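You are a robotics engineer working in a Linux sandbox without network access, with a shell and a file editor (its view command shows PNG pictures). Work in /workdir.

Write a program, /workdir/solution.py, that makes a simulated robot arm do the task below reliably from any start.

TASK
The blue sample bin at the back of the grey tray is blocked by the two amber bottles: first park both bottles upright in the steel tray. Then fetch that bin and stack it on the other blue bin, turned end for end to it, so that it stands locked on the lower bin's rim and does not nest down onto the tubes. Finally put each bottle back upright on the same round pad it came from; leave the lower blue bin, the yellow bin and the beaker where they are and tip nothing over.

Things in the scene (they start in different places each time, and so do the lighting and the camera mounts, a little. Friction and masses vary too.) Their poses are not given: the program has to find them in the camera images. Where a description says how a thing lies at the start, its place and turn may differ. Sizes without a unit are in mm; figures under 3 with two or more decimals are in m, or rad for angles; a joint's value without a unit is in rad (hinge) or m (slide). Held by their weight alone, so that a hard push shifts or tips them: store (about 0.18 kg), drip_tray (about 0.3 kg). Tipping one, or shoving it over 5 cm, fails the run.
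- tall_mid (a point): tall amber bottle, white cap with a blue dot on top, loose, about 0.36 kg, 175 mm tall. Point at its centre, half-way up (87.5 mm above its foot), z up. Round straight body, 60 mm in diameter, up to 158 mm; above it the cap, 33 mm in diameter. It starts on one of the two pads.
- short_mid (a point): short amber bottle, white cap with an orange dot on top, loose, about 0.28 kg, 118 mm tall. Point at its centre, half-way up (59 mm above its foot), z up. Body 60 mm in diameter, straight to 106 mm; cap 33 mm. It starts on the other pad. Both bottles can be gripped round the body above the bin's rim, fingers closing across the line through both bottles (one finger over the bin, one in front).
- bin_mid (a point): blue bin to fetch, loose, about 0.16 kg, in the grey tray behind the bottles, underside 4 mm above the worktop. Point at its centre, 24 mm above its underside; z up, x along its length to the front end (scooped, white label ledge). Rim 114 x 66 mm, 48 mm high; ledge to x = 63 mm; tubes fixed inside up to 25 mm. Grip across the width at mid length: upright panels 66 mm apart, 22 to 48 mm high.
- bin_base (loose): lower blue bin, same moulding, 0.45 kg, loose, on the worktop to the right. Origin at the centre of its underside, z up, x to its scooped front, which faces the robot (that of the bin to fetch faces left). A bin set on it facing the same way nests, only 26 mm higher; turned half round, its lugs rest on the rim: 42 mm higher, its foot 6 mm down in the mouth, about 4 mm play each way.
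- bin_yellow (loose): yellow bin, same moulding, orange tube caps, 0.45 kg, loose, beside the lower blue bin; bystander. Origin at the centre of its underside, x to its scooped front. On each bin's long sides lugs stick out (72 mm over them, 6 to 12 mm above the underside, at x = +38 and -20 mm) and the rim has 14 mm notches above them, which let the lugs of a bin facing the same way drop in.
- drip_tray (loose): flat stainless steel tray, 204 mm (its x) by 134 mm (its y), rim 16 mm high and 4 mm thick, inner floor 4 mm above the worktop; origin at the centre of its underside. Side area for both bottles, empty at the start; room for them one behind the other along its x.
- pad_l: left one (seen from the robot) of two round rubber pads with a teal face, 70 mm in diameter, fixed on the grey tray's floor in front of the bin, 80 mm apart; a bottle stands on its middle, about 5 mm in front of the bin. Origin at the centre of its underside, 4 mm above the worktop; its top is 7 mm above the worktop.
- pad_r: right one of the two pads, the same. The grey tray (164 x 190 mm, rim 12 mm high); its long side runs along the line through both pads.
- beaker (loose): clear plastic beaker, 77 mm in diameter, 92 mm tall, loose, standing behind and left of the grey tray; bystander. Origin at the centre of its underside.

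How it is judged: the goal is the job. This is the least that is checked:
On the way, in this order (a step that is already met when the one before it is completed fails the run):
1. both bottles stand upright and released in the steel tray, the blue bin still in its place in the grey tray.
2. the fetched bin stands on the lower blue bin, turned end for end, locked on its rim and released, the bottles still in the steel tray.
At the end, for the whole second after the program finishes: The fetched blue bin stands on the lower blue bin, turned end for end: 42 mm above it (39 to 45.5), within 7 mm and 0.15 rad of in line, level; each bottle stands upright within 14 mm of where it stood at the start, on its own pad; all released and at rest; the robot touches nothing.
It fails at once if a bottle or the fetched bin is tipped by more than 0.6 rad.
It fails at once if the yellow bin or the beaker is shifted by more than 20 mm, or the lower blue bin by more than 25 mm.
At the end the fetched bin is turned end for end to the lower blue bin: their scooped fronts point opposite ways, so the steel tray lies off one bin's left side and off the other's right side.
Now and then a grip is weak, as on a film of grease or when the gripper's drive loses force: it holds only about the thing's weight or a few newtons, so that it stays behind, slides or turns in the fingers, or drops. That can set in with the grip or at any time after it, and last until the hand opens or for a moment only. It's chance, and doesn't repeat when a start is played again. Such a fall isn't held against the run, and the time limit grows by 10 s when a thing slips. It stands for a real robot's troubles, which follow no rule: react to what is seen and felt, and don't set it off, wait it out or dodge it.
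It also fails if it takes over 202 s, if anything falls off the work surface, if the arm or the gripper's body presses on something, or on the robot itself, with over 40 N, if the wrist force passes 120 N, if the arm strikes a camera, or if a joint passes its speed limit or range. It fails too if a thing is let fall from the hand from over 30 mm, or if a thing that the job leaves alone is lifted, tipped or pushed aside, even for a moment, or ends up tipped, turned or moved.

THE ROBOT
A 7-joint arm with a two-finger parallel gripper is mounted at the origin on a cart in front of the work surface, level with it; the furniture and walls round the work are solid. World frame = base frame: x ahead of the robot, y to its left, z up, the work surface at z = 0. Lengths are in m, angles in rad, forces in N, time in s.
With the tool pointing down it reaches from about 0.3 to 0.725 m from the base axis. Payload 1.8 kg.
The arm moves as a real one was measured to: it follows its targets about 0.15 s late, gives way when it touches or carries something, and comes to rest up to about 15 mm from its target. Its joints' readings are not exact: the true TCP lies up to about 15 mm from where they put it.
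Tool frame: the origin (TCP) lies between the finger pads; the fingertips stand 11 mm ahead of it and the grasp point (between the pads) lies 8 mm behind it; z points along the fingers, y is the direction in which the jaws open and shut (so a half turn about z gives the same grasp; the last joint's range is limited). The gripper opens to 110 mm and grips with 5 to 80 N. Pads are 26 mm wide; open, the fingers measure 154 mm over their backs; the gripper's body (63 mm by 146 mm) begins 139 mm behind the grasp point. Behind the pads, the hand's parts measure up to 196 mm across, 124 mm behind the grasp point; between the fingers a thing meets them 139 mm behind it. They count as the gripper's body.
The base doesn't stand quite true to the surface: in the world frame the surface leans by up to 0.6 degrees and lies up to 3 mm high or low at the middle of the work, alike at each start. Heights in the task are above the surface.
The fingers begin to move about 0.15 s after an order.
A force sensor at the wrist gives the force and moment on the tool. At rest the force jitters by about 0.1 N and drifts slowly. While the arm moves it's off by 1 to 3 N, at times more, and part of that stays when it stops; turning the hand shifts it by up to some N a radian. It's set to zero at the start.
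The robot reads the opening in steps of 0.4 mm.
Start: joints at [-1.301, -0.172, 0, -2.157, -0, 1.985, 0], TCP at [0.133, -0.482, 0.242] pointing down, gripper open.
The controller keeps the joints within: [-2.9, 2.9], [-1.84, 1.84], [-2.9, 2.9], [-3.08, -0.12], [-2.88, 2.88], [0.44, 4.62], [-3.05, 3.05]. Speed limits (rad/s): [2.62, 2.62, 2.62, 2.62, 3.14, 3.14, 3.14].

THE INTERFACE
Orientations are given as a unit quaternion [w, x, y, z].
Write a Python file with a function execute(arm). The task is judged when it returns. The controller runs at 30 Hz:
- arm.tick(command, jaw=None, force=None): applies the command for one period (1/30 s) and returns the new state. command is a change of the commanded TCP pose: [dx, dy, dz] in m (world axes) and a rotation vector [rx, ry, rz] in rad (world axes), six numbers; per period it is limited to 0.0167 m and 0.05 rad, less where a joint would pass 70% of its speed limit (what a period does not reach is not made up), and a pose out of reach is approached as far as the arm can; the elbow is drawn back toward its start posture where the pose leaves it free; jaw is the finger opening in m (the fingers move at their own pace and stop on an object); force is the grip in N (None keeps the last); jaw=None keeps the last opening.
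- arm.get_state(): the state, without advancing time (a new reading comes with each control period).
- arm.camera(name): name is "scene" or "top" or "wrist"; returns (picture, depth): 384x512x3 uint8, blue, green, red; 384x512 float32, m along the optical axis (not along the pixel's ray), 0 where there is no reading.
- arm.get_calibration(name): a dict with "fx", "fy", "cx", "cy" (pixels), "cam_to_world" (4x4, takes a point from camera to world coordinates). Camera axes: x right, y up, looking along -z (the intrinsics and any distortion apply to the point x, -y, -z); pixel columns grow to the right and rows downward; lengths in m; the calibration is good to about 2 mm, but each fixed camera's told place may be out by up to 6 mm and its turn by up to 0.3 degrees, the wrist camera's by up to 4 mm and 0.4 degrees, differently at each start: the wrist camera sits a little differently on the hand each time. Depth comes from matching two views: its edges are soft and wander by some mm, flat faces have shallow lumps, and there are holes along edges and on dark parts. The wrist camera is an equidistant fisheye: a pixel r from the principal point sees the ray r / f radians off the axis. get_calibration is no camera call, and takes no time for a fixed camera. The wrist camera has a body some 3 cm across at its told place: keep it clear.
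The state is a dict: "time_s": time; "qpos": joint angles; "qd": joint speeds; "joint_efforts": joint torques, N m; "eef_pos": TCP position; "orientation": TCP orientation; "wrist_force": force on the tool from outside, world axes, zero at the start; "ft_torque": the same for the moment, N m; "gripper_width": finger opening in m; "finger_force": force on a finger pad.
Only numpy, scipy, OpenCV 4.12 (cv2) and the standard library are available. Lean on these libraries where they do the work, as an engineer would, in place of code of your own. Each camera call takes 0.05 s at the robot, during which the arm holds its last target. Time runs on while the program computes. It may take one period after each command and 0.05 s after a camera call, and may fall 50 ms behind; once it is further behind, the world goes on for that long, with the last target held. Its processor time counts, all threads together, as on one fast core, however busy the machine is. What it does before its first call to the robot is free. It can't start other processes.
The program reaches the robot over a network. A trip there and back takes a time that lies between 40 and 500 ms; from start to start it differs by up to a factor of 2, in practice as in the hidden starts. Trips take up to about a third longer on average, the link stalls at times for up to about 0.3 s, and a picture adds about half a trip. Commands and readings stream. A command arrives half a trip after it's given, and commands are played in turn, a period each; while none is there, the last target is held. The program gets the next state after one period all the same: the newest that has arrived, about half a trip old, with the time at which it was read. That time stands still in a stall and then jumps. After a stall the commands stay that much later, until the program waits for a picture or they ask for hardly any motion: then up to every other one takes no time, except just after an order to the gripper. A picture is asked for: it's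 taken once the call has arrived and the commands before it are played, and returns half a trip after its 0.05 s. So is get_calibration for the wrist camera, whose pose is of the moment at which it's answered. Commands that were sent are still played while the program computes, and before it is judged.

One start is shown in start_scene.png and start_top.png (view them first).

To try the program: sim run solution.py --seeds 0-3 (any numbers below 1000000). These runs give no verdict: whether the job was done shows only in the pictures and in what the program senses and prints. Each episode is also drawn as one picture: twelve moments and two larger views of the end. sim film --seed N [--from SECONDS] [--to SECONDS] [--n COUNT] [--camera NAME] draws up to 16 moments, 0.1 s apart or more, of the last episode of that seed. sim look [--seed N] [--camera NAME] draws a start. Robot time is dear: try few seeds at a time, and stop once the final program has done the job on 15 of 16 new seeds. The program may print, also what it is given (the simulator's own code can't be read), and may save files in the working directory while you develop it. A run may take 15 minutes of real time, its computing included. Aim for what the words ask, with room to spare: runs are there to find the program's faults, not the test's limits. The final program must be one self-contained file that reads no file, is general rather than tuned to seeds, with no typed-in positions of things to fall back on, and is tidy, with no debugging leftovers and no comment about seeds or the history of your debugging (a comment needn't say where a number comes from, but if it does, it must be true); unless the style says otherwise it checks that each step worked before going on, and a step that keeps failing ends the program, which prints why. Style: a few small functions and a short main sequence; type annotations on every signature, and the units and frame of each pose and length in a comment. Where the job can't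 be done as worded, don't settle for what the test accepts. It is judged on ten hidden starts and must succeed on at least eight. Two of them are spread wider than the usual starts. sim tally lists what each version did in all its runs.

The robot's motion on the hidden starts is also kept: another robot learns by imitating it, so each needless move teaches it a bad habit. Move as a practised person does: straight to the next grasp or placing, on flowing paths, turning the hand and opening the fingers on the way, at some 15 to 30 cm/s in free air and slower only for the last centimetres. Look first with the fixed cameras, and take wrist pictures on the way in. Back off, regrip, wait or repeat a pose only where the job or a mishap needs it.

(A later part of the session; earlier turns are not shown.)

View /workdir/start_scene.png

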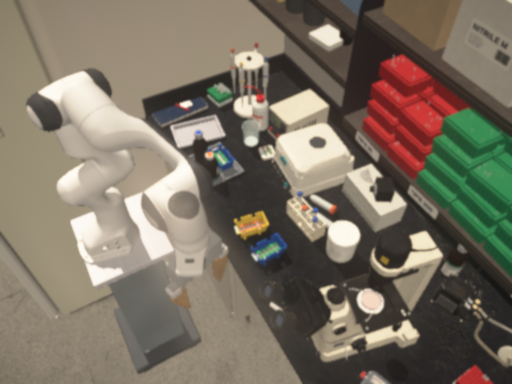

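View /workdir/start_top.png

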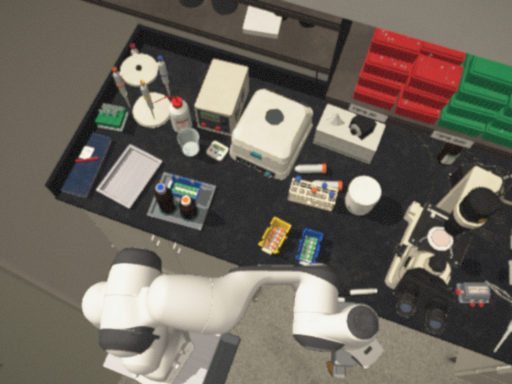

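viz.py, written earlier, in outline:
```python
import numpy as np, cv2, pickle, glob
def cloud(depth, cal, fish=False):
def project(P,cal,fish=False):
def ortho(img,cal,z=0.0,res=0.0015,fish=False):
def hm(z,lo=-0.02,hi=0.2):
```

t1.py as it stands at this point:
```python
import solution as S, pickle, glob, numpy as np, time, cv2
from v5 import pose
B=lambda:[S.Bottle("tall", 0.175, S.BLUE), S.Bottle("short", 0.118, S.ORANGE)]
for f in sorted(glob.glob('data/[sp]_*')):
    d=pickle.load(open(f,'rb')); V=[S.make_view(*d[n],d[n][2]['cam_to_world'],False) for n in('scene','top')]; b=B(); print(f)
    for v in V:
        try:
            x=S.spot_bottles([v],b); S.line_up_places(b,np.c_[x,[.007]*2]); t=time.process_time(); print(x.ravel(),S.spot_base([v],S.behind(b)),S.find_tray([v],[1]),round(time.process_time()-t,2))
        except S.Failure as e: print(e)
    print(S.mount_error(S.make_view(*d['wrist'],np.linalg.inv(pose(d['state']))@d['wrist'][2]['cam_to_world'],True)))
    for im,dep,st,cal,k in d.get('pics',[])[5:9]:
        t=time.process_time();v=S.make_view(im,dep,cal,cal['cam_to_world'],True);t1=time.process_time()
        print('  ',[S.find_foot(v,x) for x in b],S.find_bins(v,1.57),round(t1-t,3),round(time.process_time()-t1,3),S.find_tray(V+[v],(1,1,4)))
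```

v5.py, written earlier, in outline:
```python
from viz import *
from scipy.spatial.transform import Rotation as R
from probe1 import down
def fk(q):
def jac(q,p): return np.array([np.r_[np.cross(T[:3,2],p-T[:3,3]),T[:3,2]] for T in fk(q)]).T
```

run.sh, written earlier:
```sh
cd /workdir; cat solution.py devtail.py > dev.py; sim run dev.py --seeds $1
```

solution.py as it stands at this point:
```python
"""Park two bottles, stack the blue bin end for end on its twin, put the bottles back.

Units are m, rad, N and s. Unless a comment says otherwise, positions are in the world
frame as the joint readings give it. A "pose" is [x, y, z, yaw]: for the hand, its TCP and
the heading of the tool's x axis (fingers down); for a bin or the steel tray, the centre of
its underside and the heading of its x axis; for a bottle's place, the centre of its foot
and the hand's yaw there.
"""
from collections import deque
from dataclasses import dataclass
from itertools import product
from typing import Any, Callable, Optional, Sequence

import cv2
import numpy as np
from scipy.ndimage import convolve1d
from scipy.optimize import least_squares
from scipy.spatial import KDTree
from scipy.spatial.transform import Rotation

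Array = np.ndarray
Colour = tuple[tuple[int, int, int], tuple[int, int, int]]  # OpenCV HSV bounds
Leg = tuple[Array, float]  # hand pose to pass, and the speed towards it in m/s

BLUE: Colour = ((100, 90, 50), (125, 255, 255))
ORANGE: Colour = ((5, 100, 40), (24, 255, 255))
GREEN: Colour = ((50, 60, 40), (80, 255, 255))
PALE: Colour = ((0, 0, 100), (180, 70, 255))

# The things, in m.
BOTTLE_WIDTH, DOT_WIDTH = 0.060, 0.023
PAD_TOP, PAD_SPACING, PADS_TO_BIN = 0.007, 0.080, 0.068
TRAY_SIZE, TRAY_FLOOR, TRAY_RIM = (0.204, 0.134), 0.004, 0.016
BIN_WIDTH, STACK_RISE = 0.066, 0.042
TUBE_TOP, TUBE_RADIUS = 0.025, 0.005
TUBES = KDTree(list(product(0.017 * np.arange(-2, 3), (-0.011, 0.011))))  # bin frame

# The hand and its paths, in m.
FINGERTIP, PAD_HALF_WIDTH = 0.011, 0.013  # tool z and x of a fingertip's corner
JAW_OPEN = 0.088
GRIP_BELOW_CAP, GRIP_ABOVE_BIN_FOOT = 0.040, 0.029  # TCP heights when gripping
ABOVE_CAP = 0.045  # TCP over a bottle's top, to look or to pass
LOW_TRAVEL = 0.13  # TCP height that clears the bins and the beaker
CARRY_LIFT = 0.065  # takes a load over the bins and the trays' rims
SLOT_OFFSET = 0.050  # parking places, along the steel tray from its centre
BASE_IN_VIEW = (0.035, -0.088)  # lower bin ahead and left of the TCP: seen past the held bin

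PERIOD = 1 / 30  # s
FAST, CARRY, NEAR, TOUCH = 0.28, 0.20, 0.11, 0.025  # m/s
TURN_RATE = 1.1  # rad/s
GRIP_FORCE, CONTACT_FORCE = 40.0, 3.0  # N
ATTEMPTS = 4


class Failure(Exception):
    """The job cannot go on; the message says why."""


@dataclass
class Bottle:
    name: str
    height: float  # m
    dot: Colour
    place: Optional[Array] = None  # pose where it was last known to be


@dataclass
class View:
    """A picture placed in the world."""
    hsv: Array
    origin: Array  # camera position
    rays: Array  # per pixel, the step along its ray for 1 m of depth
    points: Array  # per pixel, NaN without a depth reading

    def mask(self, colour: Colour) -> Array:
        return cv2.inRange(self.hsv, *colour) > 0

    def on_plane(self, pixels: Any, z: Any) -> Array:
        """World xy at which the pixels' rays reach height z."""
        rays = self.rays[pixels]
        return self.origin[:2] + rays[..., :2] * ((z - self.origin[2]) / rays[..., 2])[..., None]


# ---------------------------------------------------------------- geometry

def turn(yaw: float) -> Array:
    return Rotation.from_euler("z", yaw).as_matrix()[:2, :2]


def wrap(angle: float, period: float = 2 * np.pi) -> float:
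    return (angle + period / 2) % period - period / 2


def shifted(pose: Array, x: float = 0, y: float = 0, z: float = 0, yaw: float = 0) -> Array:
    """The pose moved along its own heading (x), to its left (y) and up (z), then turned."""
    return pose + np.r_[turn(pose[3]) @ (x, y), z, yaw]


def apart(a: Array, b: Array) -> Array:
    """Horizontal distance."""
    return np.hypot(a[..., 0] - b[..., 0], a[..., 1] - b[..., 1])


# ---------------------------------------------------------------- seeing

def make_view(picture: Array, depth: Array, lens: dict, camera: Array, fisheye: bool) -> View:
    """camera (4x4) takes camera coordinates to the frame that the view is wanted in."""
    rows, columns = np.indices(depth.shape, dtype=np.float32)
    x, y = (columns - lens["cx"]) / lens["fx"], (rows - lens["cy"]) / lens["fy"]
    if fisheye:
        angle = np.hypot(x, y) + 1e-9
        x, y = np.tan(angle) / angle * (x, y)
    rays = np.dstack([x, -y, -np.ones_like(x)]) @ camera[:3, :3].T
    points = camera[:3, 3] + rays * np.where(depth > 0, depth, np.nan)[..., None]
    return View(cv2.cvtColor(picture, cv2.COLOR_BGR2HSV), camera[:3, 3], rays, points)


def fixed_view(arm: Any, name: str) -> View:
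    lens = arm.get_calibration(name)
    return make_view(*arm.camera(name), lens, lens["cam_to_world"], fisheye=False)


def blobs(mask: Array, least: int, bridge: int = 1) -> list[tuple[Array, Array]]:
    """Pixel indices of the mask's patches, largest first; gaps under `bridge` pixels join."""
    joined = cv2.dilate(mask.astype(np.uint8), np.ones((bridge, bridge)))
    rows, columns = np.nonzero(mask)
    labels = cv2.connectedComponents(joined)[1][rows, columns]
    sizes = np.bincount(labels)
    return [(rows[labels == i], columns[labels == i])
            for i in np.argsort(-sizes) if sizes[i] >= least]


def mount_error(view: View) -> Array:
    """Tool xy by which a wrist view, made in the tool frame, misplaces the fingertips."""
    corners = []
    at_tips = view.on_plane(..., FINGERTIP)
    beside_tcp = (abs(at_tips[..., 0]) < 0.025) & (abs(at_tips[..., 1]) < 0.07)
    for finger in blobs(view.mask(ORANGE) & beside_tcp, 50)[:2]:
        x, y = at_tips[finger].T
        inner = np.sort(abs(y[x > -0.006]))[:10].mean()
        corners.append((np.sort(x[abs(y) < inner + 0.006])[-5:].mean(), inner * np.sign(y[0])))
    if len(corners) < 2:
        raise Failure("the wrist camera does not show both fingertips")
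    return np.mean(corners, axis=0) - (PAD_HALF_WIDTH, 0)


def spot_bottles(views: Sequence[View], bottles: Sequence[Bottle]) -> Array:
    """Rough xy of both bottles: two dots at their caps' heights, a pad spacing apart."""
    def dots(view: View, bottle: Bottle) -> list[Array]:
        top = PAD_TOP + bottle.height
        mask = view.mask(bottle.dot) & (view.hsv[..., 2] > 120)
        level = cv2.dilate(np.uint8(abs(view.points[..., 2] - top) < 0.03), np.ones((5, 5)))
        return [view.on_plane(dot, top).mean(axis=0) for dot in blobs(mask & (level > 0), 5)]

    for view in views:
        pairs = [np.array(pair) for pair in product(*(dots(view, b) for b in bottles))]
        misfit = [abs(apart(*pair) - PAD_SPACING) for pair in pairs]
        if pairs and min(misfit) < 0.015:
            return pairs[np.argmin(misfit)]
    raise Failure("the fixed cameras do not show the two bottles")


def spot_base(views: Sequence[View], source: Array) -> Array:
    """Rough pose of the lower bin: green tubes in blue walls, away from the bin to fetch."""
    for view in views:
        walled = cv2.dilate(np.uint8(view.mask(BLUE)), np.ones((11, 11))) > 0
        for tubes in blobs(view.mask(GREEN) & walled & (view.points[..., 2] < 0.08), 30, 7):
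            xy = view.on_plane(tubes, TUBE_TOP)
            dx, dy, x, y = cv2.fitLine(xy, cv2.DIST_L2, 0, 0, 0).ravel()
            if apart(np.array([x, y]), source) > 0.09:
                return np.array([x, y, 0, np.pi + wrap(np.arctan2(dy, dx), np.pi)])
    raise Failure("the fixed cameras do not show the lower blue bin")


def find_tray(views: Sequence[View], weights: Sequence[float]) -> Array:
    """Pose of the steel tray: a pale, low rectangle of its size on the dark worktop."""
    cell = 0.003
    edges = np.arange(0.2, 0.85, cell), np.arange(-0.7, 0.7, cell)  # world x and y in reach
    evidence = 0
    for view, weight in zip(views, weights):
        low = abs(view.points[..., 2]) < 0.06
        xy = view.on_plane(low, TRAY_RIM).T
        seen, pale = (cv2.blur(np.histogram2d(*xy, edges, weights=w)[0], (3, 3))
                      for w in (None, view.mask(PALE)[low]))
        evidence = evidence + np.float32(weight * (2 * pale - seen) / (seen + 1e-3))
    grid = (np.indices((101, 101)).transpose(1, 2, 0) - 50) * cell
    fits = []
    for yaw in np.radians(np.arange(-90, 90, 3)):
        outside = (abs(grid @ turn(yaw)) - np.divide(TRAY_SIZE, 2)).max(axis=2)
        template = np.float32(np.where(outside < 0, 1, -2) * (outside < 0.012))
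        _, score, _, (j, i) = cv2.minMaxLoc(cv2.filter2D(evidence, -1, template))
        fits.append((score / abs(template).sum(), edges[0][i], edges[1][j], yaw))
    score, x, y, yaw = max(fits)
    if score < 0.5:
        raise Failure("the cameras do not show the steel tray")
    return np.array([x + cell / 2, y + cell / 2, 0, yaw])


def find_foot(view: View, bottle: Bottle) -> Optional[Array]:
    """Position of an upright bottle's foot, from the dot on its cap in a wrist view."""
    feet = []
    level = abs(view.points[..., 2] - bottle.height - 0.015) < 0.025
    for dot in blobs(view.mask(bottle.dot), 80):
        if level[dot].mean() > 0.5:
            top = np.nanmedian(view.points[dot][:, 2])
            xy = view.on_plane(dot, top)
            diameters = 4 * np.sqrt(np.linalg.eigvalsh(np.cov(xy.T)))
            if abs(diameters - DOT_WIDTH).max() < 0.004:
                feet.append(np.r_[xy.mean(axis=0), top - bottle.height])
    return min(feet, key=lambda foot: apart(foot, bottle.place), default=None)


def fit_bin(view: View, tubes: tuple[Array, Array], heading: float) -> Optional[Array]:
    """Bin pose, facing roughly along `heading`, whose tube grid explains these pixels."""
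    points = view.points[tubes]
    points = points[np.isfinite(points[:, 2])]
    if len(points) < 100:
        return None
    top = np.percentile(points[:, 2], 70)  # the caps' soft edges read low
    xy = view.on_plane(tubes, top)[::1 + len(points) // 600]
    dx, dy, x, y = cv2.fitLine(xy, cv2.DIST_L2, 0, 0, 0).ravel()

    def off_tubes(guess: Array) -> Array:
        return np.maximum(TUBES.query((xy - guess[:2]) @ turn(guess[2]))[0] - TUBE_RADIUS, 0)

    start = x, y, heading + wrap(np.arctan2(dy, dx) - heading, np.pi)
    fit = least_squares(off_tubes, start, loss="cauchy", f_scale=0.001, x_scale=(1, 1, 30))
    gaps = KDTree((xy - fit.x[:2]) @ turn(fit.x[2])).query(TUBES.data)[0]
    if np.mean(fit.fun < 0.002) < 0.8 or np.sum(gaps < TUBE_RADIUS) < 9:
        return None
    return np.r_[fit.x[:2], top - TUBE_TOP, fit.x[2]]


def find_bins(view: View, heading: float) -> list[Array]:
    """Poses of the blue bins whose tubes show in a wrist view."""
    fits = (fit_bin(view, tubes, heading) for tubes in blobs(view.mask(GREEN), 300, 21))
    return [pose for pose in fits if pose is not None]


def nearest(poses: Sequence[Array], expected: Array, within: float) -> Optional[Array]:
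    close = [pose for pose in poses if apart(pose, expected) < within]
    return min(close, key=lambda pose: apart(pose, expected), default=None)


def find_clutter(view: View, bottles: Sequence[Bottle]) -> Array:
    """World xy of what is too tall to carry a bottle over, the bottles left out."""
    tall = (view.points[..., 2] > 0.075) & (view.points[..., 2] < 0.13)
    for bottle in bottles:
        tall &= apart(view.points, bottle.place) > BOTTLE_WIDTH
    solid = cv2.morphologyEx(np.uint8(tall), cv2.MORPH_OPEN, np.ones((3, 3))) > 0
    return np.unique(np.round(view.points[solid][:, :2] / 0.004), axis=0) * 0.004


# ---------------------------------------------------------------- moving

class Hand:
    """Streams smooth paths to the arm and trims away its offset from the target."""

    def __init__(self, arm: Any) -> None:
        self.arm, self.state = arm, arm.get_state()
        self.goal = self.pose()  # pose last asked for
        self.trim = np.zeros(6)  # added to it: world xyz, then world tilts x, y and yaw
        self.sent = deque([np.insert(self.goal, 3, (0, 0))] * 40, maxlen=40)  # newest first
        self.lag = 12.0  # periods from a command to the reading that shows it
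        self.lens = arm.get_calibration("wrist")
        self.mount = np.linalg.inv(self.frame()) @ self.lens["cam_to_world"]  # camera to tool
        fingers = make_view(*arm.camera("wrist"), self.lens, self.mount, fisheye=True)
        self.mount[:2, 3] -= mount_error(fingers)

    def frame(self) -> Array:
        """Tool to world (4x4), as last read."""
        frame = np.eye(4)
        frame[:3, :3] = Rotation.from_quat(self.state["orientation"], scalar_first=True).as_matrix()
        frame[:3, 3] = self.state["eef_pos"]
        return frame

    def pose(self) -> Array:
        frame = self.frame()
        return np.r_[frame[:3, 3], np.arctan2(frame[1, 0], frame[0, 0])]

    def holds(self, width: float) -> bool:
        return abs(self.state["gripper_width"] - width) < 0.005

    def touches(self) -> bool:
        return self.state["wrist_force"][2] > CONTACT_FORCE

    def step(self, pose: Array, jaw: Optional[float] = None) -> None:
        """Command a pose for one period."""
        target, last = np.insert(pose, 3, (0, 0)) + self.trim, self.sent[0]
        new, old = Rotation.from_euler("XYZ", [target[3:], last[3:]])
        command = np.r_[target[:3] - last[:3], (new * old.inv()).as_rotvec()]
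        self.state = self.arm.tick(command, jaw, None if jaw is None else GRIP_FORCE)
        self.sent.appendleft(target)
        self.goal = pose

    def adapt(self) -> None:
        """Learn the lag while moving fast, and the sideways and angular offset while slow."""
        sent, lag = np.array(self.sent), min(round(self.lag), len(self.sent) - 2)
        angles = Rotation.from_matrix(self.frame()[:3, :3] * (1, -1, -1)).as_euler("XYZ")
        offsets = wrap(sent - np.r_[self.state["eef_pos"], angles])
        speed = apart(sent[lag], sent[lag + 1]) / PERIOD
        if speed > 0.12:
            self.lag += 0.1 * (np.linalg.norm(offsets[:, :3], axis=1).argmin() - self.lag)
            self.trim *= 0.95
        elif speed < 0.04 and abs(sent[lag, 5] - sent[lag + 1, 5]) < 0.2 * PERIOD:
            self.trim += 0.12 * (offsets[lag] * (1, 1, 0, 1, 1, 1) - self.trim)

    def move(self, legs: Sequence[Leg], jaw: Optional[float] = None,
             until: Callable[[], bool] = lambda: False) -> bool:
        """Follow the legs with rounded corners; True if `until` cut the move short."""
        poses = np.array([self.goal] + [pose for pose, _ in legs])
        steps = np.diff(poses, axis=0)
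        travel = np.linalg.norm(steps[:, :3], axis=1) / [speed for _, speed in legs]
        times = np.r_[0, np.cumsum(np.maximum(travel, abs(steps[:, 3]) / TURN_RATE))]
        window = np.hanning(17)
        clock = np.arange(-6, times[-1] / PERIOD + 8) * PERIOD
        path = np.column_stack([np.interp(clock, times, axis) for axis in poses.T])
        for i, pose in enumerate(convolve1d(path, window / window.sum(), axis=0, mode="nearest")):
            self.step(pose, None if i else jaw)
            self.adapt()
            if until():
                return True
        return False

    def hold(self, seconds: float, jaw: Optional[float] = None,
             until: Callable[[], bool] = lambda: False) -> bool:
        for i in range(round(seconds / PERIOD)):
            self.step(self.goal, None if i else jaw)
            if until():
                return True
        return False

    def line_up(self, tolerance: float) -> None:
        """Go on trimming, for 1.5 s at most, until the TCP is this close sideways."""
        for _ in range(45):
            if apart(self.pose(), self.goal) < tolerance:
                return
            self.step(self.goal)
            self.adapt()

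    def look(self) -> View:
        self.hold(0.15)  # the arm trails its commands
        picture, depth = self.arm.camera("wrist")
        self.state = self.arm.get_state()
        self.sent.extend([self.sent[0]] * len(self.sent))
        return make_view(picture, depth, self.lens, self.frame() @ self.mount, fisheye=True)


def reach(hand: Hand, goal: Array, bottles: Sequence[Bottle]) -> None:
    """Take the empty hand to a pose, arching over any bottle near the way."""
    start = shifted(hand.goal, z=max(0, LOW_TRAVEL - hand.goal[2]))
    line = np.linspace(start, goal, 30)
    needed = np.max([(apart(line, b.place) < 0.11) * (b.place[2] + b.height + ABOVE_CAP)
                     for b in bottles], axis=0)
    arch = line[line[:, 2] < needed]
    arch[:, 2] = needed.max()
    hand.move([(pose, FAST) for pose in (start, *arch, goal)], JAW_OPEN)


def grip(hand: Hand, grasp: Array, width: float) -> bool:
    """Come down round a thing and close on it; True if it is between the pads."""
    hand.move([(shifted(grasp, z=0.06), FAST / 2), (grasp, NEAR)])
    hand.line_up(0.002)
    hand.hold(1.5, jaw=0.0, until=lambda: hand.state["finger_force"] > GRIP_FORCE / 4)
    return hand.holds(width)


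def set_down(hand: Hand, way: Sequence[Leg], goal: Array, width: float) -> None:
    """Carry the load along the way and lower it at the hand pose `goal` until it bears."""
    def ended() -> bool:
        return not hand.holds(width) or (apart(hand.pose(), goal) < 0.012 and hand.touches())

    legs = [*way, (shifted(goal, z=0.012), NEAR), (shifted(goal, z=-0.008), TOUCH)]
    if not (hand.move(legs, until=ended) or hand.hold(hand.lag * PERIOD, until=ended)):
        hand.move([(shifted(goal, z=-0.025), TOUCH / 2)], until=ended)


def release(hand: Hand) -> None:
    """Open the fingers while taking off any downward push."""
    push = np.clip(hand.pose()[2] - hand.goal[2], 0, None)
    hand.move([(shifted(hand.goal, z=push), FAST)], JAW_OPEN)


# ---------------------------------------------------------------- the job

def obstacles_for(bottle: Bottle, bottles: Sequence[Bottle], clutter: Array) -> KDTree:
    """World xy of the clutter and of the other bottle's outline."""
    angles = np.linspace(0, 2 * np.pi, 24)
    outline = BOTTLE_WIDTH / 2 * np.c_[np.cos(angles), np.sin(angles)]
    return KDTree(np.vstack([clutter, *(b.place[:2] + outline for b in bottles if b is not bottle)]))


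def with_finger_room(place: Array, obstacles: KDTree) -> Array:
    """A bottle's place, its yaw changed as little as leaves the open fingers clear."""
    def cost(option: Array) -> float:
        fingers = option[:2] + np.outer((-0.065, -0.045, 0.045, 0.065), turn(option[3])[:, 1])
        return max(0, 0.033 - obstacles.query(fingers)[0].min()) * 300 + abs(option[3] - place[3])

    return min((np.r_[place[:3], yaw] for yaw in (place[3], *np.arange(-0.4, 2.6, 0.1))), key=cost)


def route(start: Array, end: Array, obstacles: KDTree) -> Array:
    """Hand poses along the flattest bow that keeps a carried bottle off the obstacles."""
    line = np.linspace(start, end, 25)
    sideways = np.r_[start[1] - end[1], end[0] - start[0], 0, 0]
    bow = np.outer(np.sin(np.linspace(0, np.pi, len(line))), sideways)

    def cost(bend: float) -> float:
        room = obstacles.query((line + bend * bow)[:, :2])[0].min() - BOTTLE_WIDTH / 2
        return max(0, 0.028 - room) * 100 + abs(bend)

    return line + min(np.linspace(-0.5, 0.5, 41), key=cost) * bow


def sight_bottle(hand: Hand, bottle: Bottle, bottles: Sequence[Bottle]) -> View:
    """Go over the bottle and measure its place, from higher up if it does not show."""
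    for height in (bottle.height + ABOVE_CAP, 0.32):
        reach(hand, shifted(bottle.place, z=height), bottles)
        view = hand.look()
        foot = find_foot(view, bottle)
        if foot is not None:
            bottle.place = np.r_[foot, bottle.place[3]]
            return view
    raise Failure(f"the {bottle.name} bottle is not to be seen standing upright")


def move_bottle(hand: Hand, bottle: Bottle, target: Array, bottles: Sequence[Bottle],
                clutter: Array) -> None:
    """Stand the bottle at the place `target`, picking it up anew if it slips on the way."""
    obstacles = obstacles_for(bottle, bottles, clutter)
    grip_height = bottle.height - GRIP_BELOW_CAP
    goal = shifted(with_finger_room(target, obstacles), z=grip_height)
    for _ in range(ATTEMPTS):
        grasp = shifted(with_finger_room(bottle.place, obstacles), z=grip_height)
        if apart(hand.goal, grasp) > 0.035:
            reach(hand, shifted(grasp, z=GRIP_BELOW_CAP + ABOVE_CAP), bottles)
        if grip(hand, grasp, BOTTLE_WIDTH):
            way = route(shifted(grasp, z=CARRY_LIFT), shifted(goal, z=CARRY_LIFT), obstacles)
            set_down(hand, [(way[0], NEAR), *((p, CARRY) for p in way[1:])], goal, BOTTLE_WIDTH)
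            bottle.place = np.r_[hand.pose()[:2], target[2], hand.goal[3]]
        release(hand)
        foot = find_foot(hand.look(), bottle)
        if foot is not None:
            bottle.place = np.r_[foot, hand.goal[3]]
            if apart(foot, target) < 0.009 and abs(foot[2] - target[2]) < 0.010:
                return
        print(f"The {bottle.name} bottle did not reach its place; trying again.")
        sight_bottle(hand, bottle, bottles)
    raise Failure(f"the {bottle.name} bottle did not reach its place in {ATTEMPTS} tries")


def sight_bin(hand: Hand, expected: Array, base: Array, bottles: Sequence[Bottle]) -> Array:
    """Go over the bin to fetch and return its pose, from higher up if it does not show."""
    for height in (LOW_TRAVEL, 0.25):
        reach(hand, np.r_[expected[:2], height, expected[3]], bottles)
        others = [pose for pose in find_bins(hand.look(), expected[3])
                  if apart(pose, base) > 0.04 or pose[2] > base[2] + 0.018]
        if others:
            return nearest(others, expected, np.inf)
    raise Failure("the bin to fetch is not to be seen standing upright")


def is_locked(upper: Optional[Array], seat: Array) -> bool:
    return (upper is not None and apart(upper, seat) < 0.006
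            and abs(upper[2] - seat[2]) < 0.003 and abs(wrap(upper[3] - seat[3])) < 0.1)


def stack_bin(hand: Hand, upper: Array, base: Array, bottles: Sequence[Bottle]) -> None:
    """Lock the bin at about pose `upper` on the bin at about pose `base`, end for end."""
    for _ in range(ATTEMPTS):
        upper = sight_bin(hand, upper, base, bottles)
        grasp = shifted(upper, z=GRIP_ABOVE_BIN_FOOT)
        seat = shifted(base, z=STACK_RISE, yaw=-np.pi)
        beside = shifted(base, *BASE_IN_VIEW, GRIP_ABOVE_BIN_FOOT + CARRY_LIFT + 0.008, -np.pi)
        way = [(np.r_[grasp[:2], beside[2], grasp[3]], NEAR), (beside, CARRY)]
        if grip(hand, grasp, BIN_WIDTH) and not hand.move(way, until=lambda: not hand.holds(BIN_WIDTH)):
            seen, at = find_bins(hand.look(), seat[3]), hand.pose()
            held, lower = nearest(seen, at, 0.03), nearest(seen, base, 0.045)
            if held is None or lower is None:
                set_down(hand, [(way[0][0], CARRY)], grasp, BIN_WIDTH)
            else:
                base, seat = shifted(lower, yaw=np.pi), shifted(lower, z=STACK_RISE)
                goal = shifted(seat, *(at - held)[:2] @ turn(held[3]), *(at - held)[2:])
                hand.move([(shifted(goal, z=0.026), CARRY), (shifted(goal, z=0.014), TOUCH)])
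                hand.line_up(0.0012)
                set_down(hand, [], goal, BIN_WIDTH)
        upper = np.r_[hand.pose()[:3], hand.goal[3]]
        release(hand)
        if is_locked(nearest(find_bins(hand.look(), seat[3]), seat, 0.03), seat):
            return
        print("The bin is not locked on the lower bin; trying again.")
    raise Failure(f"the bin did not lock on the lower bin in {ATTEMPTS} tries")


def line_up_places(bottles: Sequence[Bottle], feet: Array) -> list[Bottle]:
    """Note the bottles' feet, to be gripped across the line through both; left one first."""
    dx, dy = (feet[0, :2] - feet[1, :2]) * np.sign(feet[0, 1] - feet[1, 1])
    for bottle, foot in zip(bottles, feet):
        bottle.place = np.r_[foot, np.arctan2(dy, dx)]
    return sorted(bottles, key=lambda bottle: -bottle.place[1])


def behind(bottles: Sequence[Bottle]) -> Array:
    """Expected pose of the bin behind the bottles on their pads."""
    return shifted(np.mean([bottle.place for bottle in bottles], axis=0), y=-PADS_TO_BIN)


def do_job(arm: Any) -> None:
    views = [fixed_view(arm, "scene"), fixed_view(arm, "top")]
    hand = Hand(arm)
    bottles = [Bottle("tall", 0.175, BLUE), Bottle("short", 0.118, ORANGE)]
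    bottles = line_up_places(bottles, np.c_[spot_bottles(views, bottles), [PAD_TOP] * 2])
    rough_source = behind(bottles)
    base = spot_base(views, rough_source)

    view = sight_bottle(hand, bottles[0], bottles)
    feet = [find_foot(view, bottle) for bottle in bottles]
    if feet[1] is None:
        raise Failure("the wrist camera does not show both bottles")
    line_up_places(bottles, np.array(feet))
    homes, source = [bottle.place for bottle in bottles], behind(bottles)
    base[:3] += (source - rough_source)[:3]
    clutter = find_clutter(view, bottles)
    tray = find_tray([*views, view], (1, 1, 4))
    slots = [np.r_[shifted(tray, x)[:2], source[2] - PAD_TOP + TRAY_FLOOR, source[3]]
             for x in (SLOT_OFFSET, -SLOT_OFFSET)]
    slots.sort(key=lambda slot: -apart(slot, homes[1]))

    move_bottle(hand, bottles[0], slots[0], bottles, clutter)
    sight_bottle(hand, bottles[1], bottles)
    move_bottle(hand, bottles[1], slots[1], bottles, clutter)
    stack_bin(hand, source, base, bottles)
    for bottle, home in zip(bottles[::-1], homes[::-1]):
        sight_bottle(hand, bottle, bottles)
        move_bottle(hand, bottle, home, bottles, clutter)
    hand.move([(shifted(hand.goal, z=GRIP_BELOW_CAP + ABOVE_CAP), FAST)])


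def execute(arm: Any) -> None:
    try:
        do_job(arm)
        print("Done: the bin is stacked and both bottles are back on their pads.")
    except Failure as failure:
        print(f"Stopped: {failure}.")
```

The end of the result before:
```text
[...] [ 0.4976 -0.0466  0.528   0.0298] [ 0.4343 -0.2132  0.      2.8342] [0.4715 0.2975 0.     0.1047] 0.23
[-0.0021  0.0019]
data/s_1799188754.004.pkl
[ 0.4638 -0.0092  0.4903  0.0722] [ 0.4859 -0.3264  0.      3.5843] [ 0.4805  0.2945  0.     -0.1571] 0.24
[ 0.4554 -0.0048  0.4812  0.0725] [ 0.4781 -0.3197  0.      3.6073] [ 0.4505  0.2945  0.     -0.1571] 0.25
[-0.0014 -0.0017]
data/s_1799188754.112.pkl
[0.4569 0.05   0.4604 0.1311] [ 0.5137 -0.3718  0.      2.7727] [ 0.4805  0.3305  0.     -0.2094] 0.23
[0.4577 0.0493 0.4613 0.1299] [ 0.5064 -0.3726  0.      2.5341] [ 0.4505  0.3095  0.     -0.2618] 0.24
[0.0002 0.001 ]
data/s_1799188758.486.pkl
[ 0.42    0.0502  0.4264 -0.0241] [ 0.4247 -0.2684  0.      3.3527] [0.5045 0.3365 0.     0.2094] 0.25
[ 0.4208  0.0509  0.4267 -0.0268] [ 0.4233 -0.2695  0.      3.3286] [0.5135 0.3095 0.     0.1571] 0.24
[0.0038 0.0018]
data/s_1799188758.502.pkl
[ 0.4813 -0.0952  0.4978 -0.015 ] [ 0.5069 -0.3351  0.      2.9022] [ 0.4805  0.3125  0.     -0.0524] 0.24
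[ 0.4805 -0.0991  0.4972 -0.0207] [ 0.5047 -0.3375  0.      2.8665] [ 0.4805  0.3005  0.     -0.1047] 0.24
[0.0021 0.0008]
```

```bash
cd /workdir; cat > t2.py <<'E'
import solution as S
from viz import *
d=pickle.load(open(sorted(glob.glob('data/p_*'))[0],'rb')); o=[]
for im,dep,cal,fish in [(*d['scene'],False),(*d['top'],False)]+[(p[0],p[1],p[3],True) for p in (d['pics'][5],d['pics'][8])]:
    v=S.make_view(im,dep,cal,cal['cam_to_world'],fish); t=S.find_tray([v],[1]); print(t)
    low=abs(v.points[...,2])<.06; m=np.zeros_like(im)+128; m[low]=0; m[low&v.mask(S.PALE)]=255; col=[]
    for x in (im,m,hm(np.nan_to_num(v.points[...,2]),-.01,.05)):
        a=ortho(x,cal,.016,fish=fish); c=np.array([S.shifted(t,i*.102,j*.067)[:2] for i,j in((1,1),(1,-1),(-1,-1),(-1,1))])
        cv2.polylines(a,[np.int32(np.c_[.6-c[:,1],.9-c[:,0]]/.0015)],True,(0,0,255)); col.append(a[120:400,30:350])
    o.append(np.vstack(col))
cv2.imwrite('a.png',np.hstack(o))
E
python3 t2.py
```

View /workdir/a.png

```text
[ 0.5165      0.3725      0.         -0.15707963]
[ 0.5135      0.3575      0.         -0.15707963]
[ 0.5225      0.3275      0.         -0.20943951]
[ 0.5255      0.3455      0.         -0.20943951]
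```

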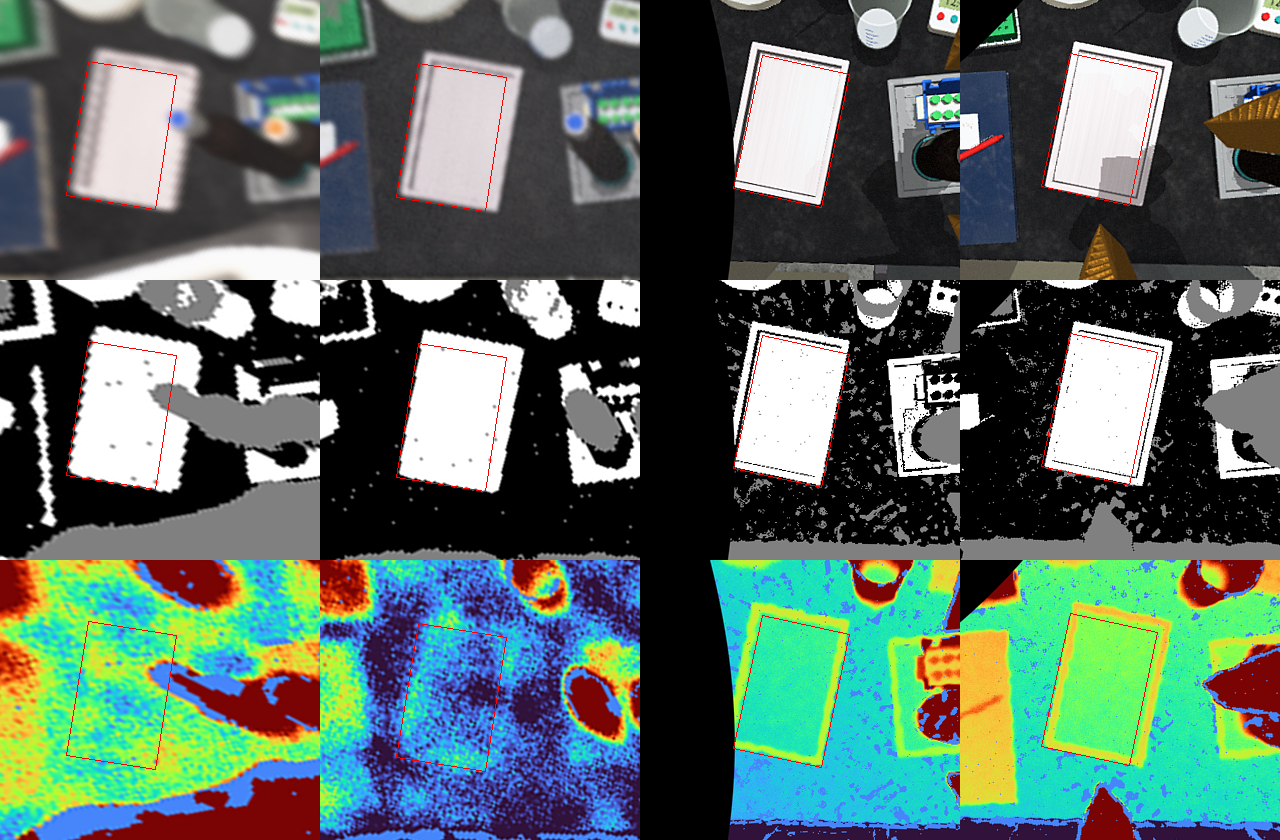

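```bash
cd /workdir; python3 - <<'E'
s=open('solution.py').read()
s=s.replace("TRAY_SIZE, TRAY_FLOOR, TRAY_RIM = (0.204, 0.134), 0.004, 0.016","TRAY_SIZE = 0.214, 0.144  # as it shows in the pictures, rim included\nTRAY_FLOOR, TRAY_RIM = 0.004, 0.016")
s=s.replace("np.where(outside < 0, 1, -2) * (outside < 0.012)","np.clip(-outside / 0.015, -1, 1) * (outside < 0.02)")
open('solution.py','w').write(s)
E
python3 t2.py; python3 t1.py | grep -v None | cut -c1-150 | grep -v array; bash run.sh 0-1
```

```text
[ 0.5255      0.3545      0.         -0.15707963]
[ 0.5225      0.3425      0.         -0.15707963]
[ 0.5345      0.3305      0.         -0.15707963]
[ 0.5345      0.3335      0.         -0.20943951]
data/p_1799214934.935.pkl
[0.4774 0.1285 0.4882 0.0489] [ 0.4359 -0.2326  0.      2.8828] [ 0.5255  0.3545  0.     -0.1571] 0.23
[0.4775 0.1212 0.4847 0.0403] [ 0.4364 -0.2415  0.      2.7532] [ 0.5225  0.3425  0.     -0.1571] 0.23
[-0.0007  0.0023]
data/p_1799214939.051.pkl
[0.4292 0.1163 0.4207 0.1984] [ 0.5066 -0.2971  0.      2.6038] [0.5135 0.3665 0.     0.    ] 0.23
[0.4319 0.1161 0.4256 0.198 ] [ 0.5129 -0.2963  0.      2.5809] [0.5075 0.3605 0.     0.0524] 0.23
[-0.0003  0.0002]
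data/p_1799214940.058.pkl
[0.437  0.1003 0.4305 0.0236] [ 0.5269 -0.1067  0.      3.2528] [0.4745 0.3425 0.     0.    ] 0.23
[0.4304 0.1015 0.4236 0.0222] [ 0.5185 -0.1072  0.      3.2239] [0.4535 0.3335 0.     0.0524] 0.23
[-0.001   0.0001]
data/s_1799188753.729.pkl
[ 0.4292 -0.0563  0.4761  0.018 ] [ 0.3938 -0.19    0.      2.7427] [ 0.5315  0.2885  0.     -0.1571] 0.22
[ 0.438  -0.0643  0.4826  0.0034] [ 0.4034 -0.2002  0.      2.7276] [ 0.5375  0.2765  0.     -0.1571] 0.22
[-0.0023  0.0018]
data/s_1799188753.865.pkl
[ 0.4927 -0.0409  0.5219  0.0373] [ 0.4267 -0.2027  0.      2.8329] [0.4715 0.3005 0.     0.0524] 0.23
[ 0.4976 -0.0466  0.528   0.0298] [ 0.4343 -0.2132  0.      2.8342] [0.4595 0.2855 0.     0.1047] 0.22
[-0.0021  0.0019]
data/s_1799188754.004.pkl
[ 0.4638 -0.0092  0.4903  0.0722] [ 0.4859 -0.3264  0.      3.5843] [ 0.4745  0.2795  0.     -0.1571] 0.23
[ 0.4554 -0.0048  0.4812  0.0725] [ 0.4781 -0.3197  0.      3.6073] [ 0.4565  0.2825  0.     -0.1571] 0.23
[-0.0014 -0.0017]
data/s_1799188754.112.pkl
[0.4569 0.05   0.4604 0.1311] [ 0.5137 -0.3718  0.      2.7727] [ 0.4715  0.3215  0.     -0.2094] 0.23
[0.4577 0.0493 0.4613 0.1299] [ 0.5064 -0.3726  0.      2.5341] [ 0.4535  0.3185  0.     -0.2618] 0.24
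[0.0002 0.001 ]
data/s_1799188758.486.pkl
[ 0.42    0.0502  0.4264 -0.0241] [ 0.4247 -0.2684  0.      3.3527] [0.5195 0.3245 0.     0.2094] 0.23
[ 0.4208  0.0509  0.4267 -0.0268] [ 0.4233 -0.2695  0.      3.3286] [0.5225 0.3215 0.     0.2094] 0.23
[0.0038 0.0018]
data/s_1799188758.502.pkl
[ 0.4813 -0.0952  0.4978 -0.015 ] [ 0.5069 -0.3351  0.      2.9022] [ 0.4715  0.2975  0.     -0.0524] 0.23
[ 0.4805 -0.0991  0.4972 -0.0207] [ 0.5047 -0.3375  0.      2.8665] [ 0.4685  0.2915  0.     -0.1047] 0.24
[0.0021 0.0008]
seed 0: ran (6.4 s)
  peaks (forces smoothed over 0.04 s; joint_speed as a share of its limit): {'wrist_N': 2.81, 'joint_speed': 0.2}
  printed:
    Stopped: the wrist camera does not show both bottles.
    /workdir/data/r_25654.pkl
seed 1: ran (6.91 s)
  peaks (forces smoothed over 0.04 s; joint_speed as a share of its limit): {'wrist_N': 2.49, 'joint_speed': 0.22}
  printed:
    Stopped: the wrist camera does not show both bottles.
    /workdir/data/r_27814.pkl
seed 0 drawn, picture: /workdir/pics/film_11_0.png
seed 1 drawn, picture: /workdir/pics/film_11_1.png
2 run
```

```bash
cd /workdir; cat > show.py <<'E'
import sys
from v5 import *
d=pickle.load(open(f'data/r_{sys.argv[1]}.pkl','rb'))
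for k,m in d['ev']: print(f'[{k/30:.1f}]',m)
p=[cv2.putText(x[1].copy(),f"{x[3]['time_s']:.1f}",(5,375),0,.8,(0,255,255),2) for x in d['pics'][3:]]; p+=[p[0]*0]*(-len(p)%4)
cv2.imwrite('a.png',cv2.resize(np.vstack([np.hstack(p[i:i+4]) for i in range(0,len(p),4)]),None,fx=.75,fy=.75,interpolation=cv2.INTER_AREA))
L=d['log']; a,b=(int(float(x)*30) for x in sys.argv[2:4]) if len(sys.argv)>2 else (0,len(L)); I=range(a,min(b,len(L))); t=np.array(I)/30
g=np.array([L[max(0,i-round(L[i][2])+1)][0] for i in I]); S=[L[i][3] for i in I]; e=np.array([s['eef_pos'] for s in S])
rv=np.array([(R.from_quat(s['orientation'],scalar_first=True)*down(c[3]).inv()).as_rotvec() for s,c in zip(S,g)])
cv2.imwrite('b.png',plot([('pos',t,e),('err',t,np.clip((e-g[:,:3])*1000,-12,12)),('trim',t,[L[i][1]*[1e3,1e3,0,200,200,200] for i in I]),('rot',t,rv.clip(-.05,.05)),('F',t,[s['wrist_force'] for s in S]),('w ff lag',t,[(s['gripper_width']*1e3,s['finger_force'],L[i][2]) for s,i in zip(S,I)])],W=1600,H=170))
E
python3 show.py 25654
```

View /workdir/a.png

```text
[0.0] 1.4 mount_error [-0.0021  0.0019] 
[0.0] 1.4 spot_base [ 0.4267 -0.2028  0.      2.8295] 
[3.1] 5.0 find_foot [0.5262 0.0268 0.0204] rel [  8.  -14.5]
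[3.1] 5.0 find_foot [0.5262 0.0268 0.0204] rel [  8.  -14.5]
[3.1] 5.0 find_foot None
```

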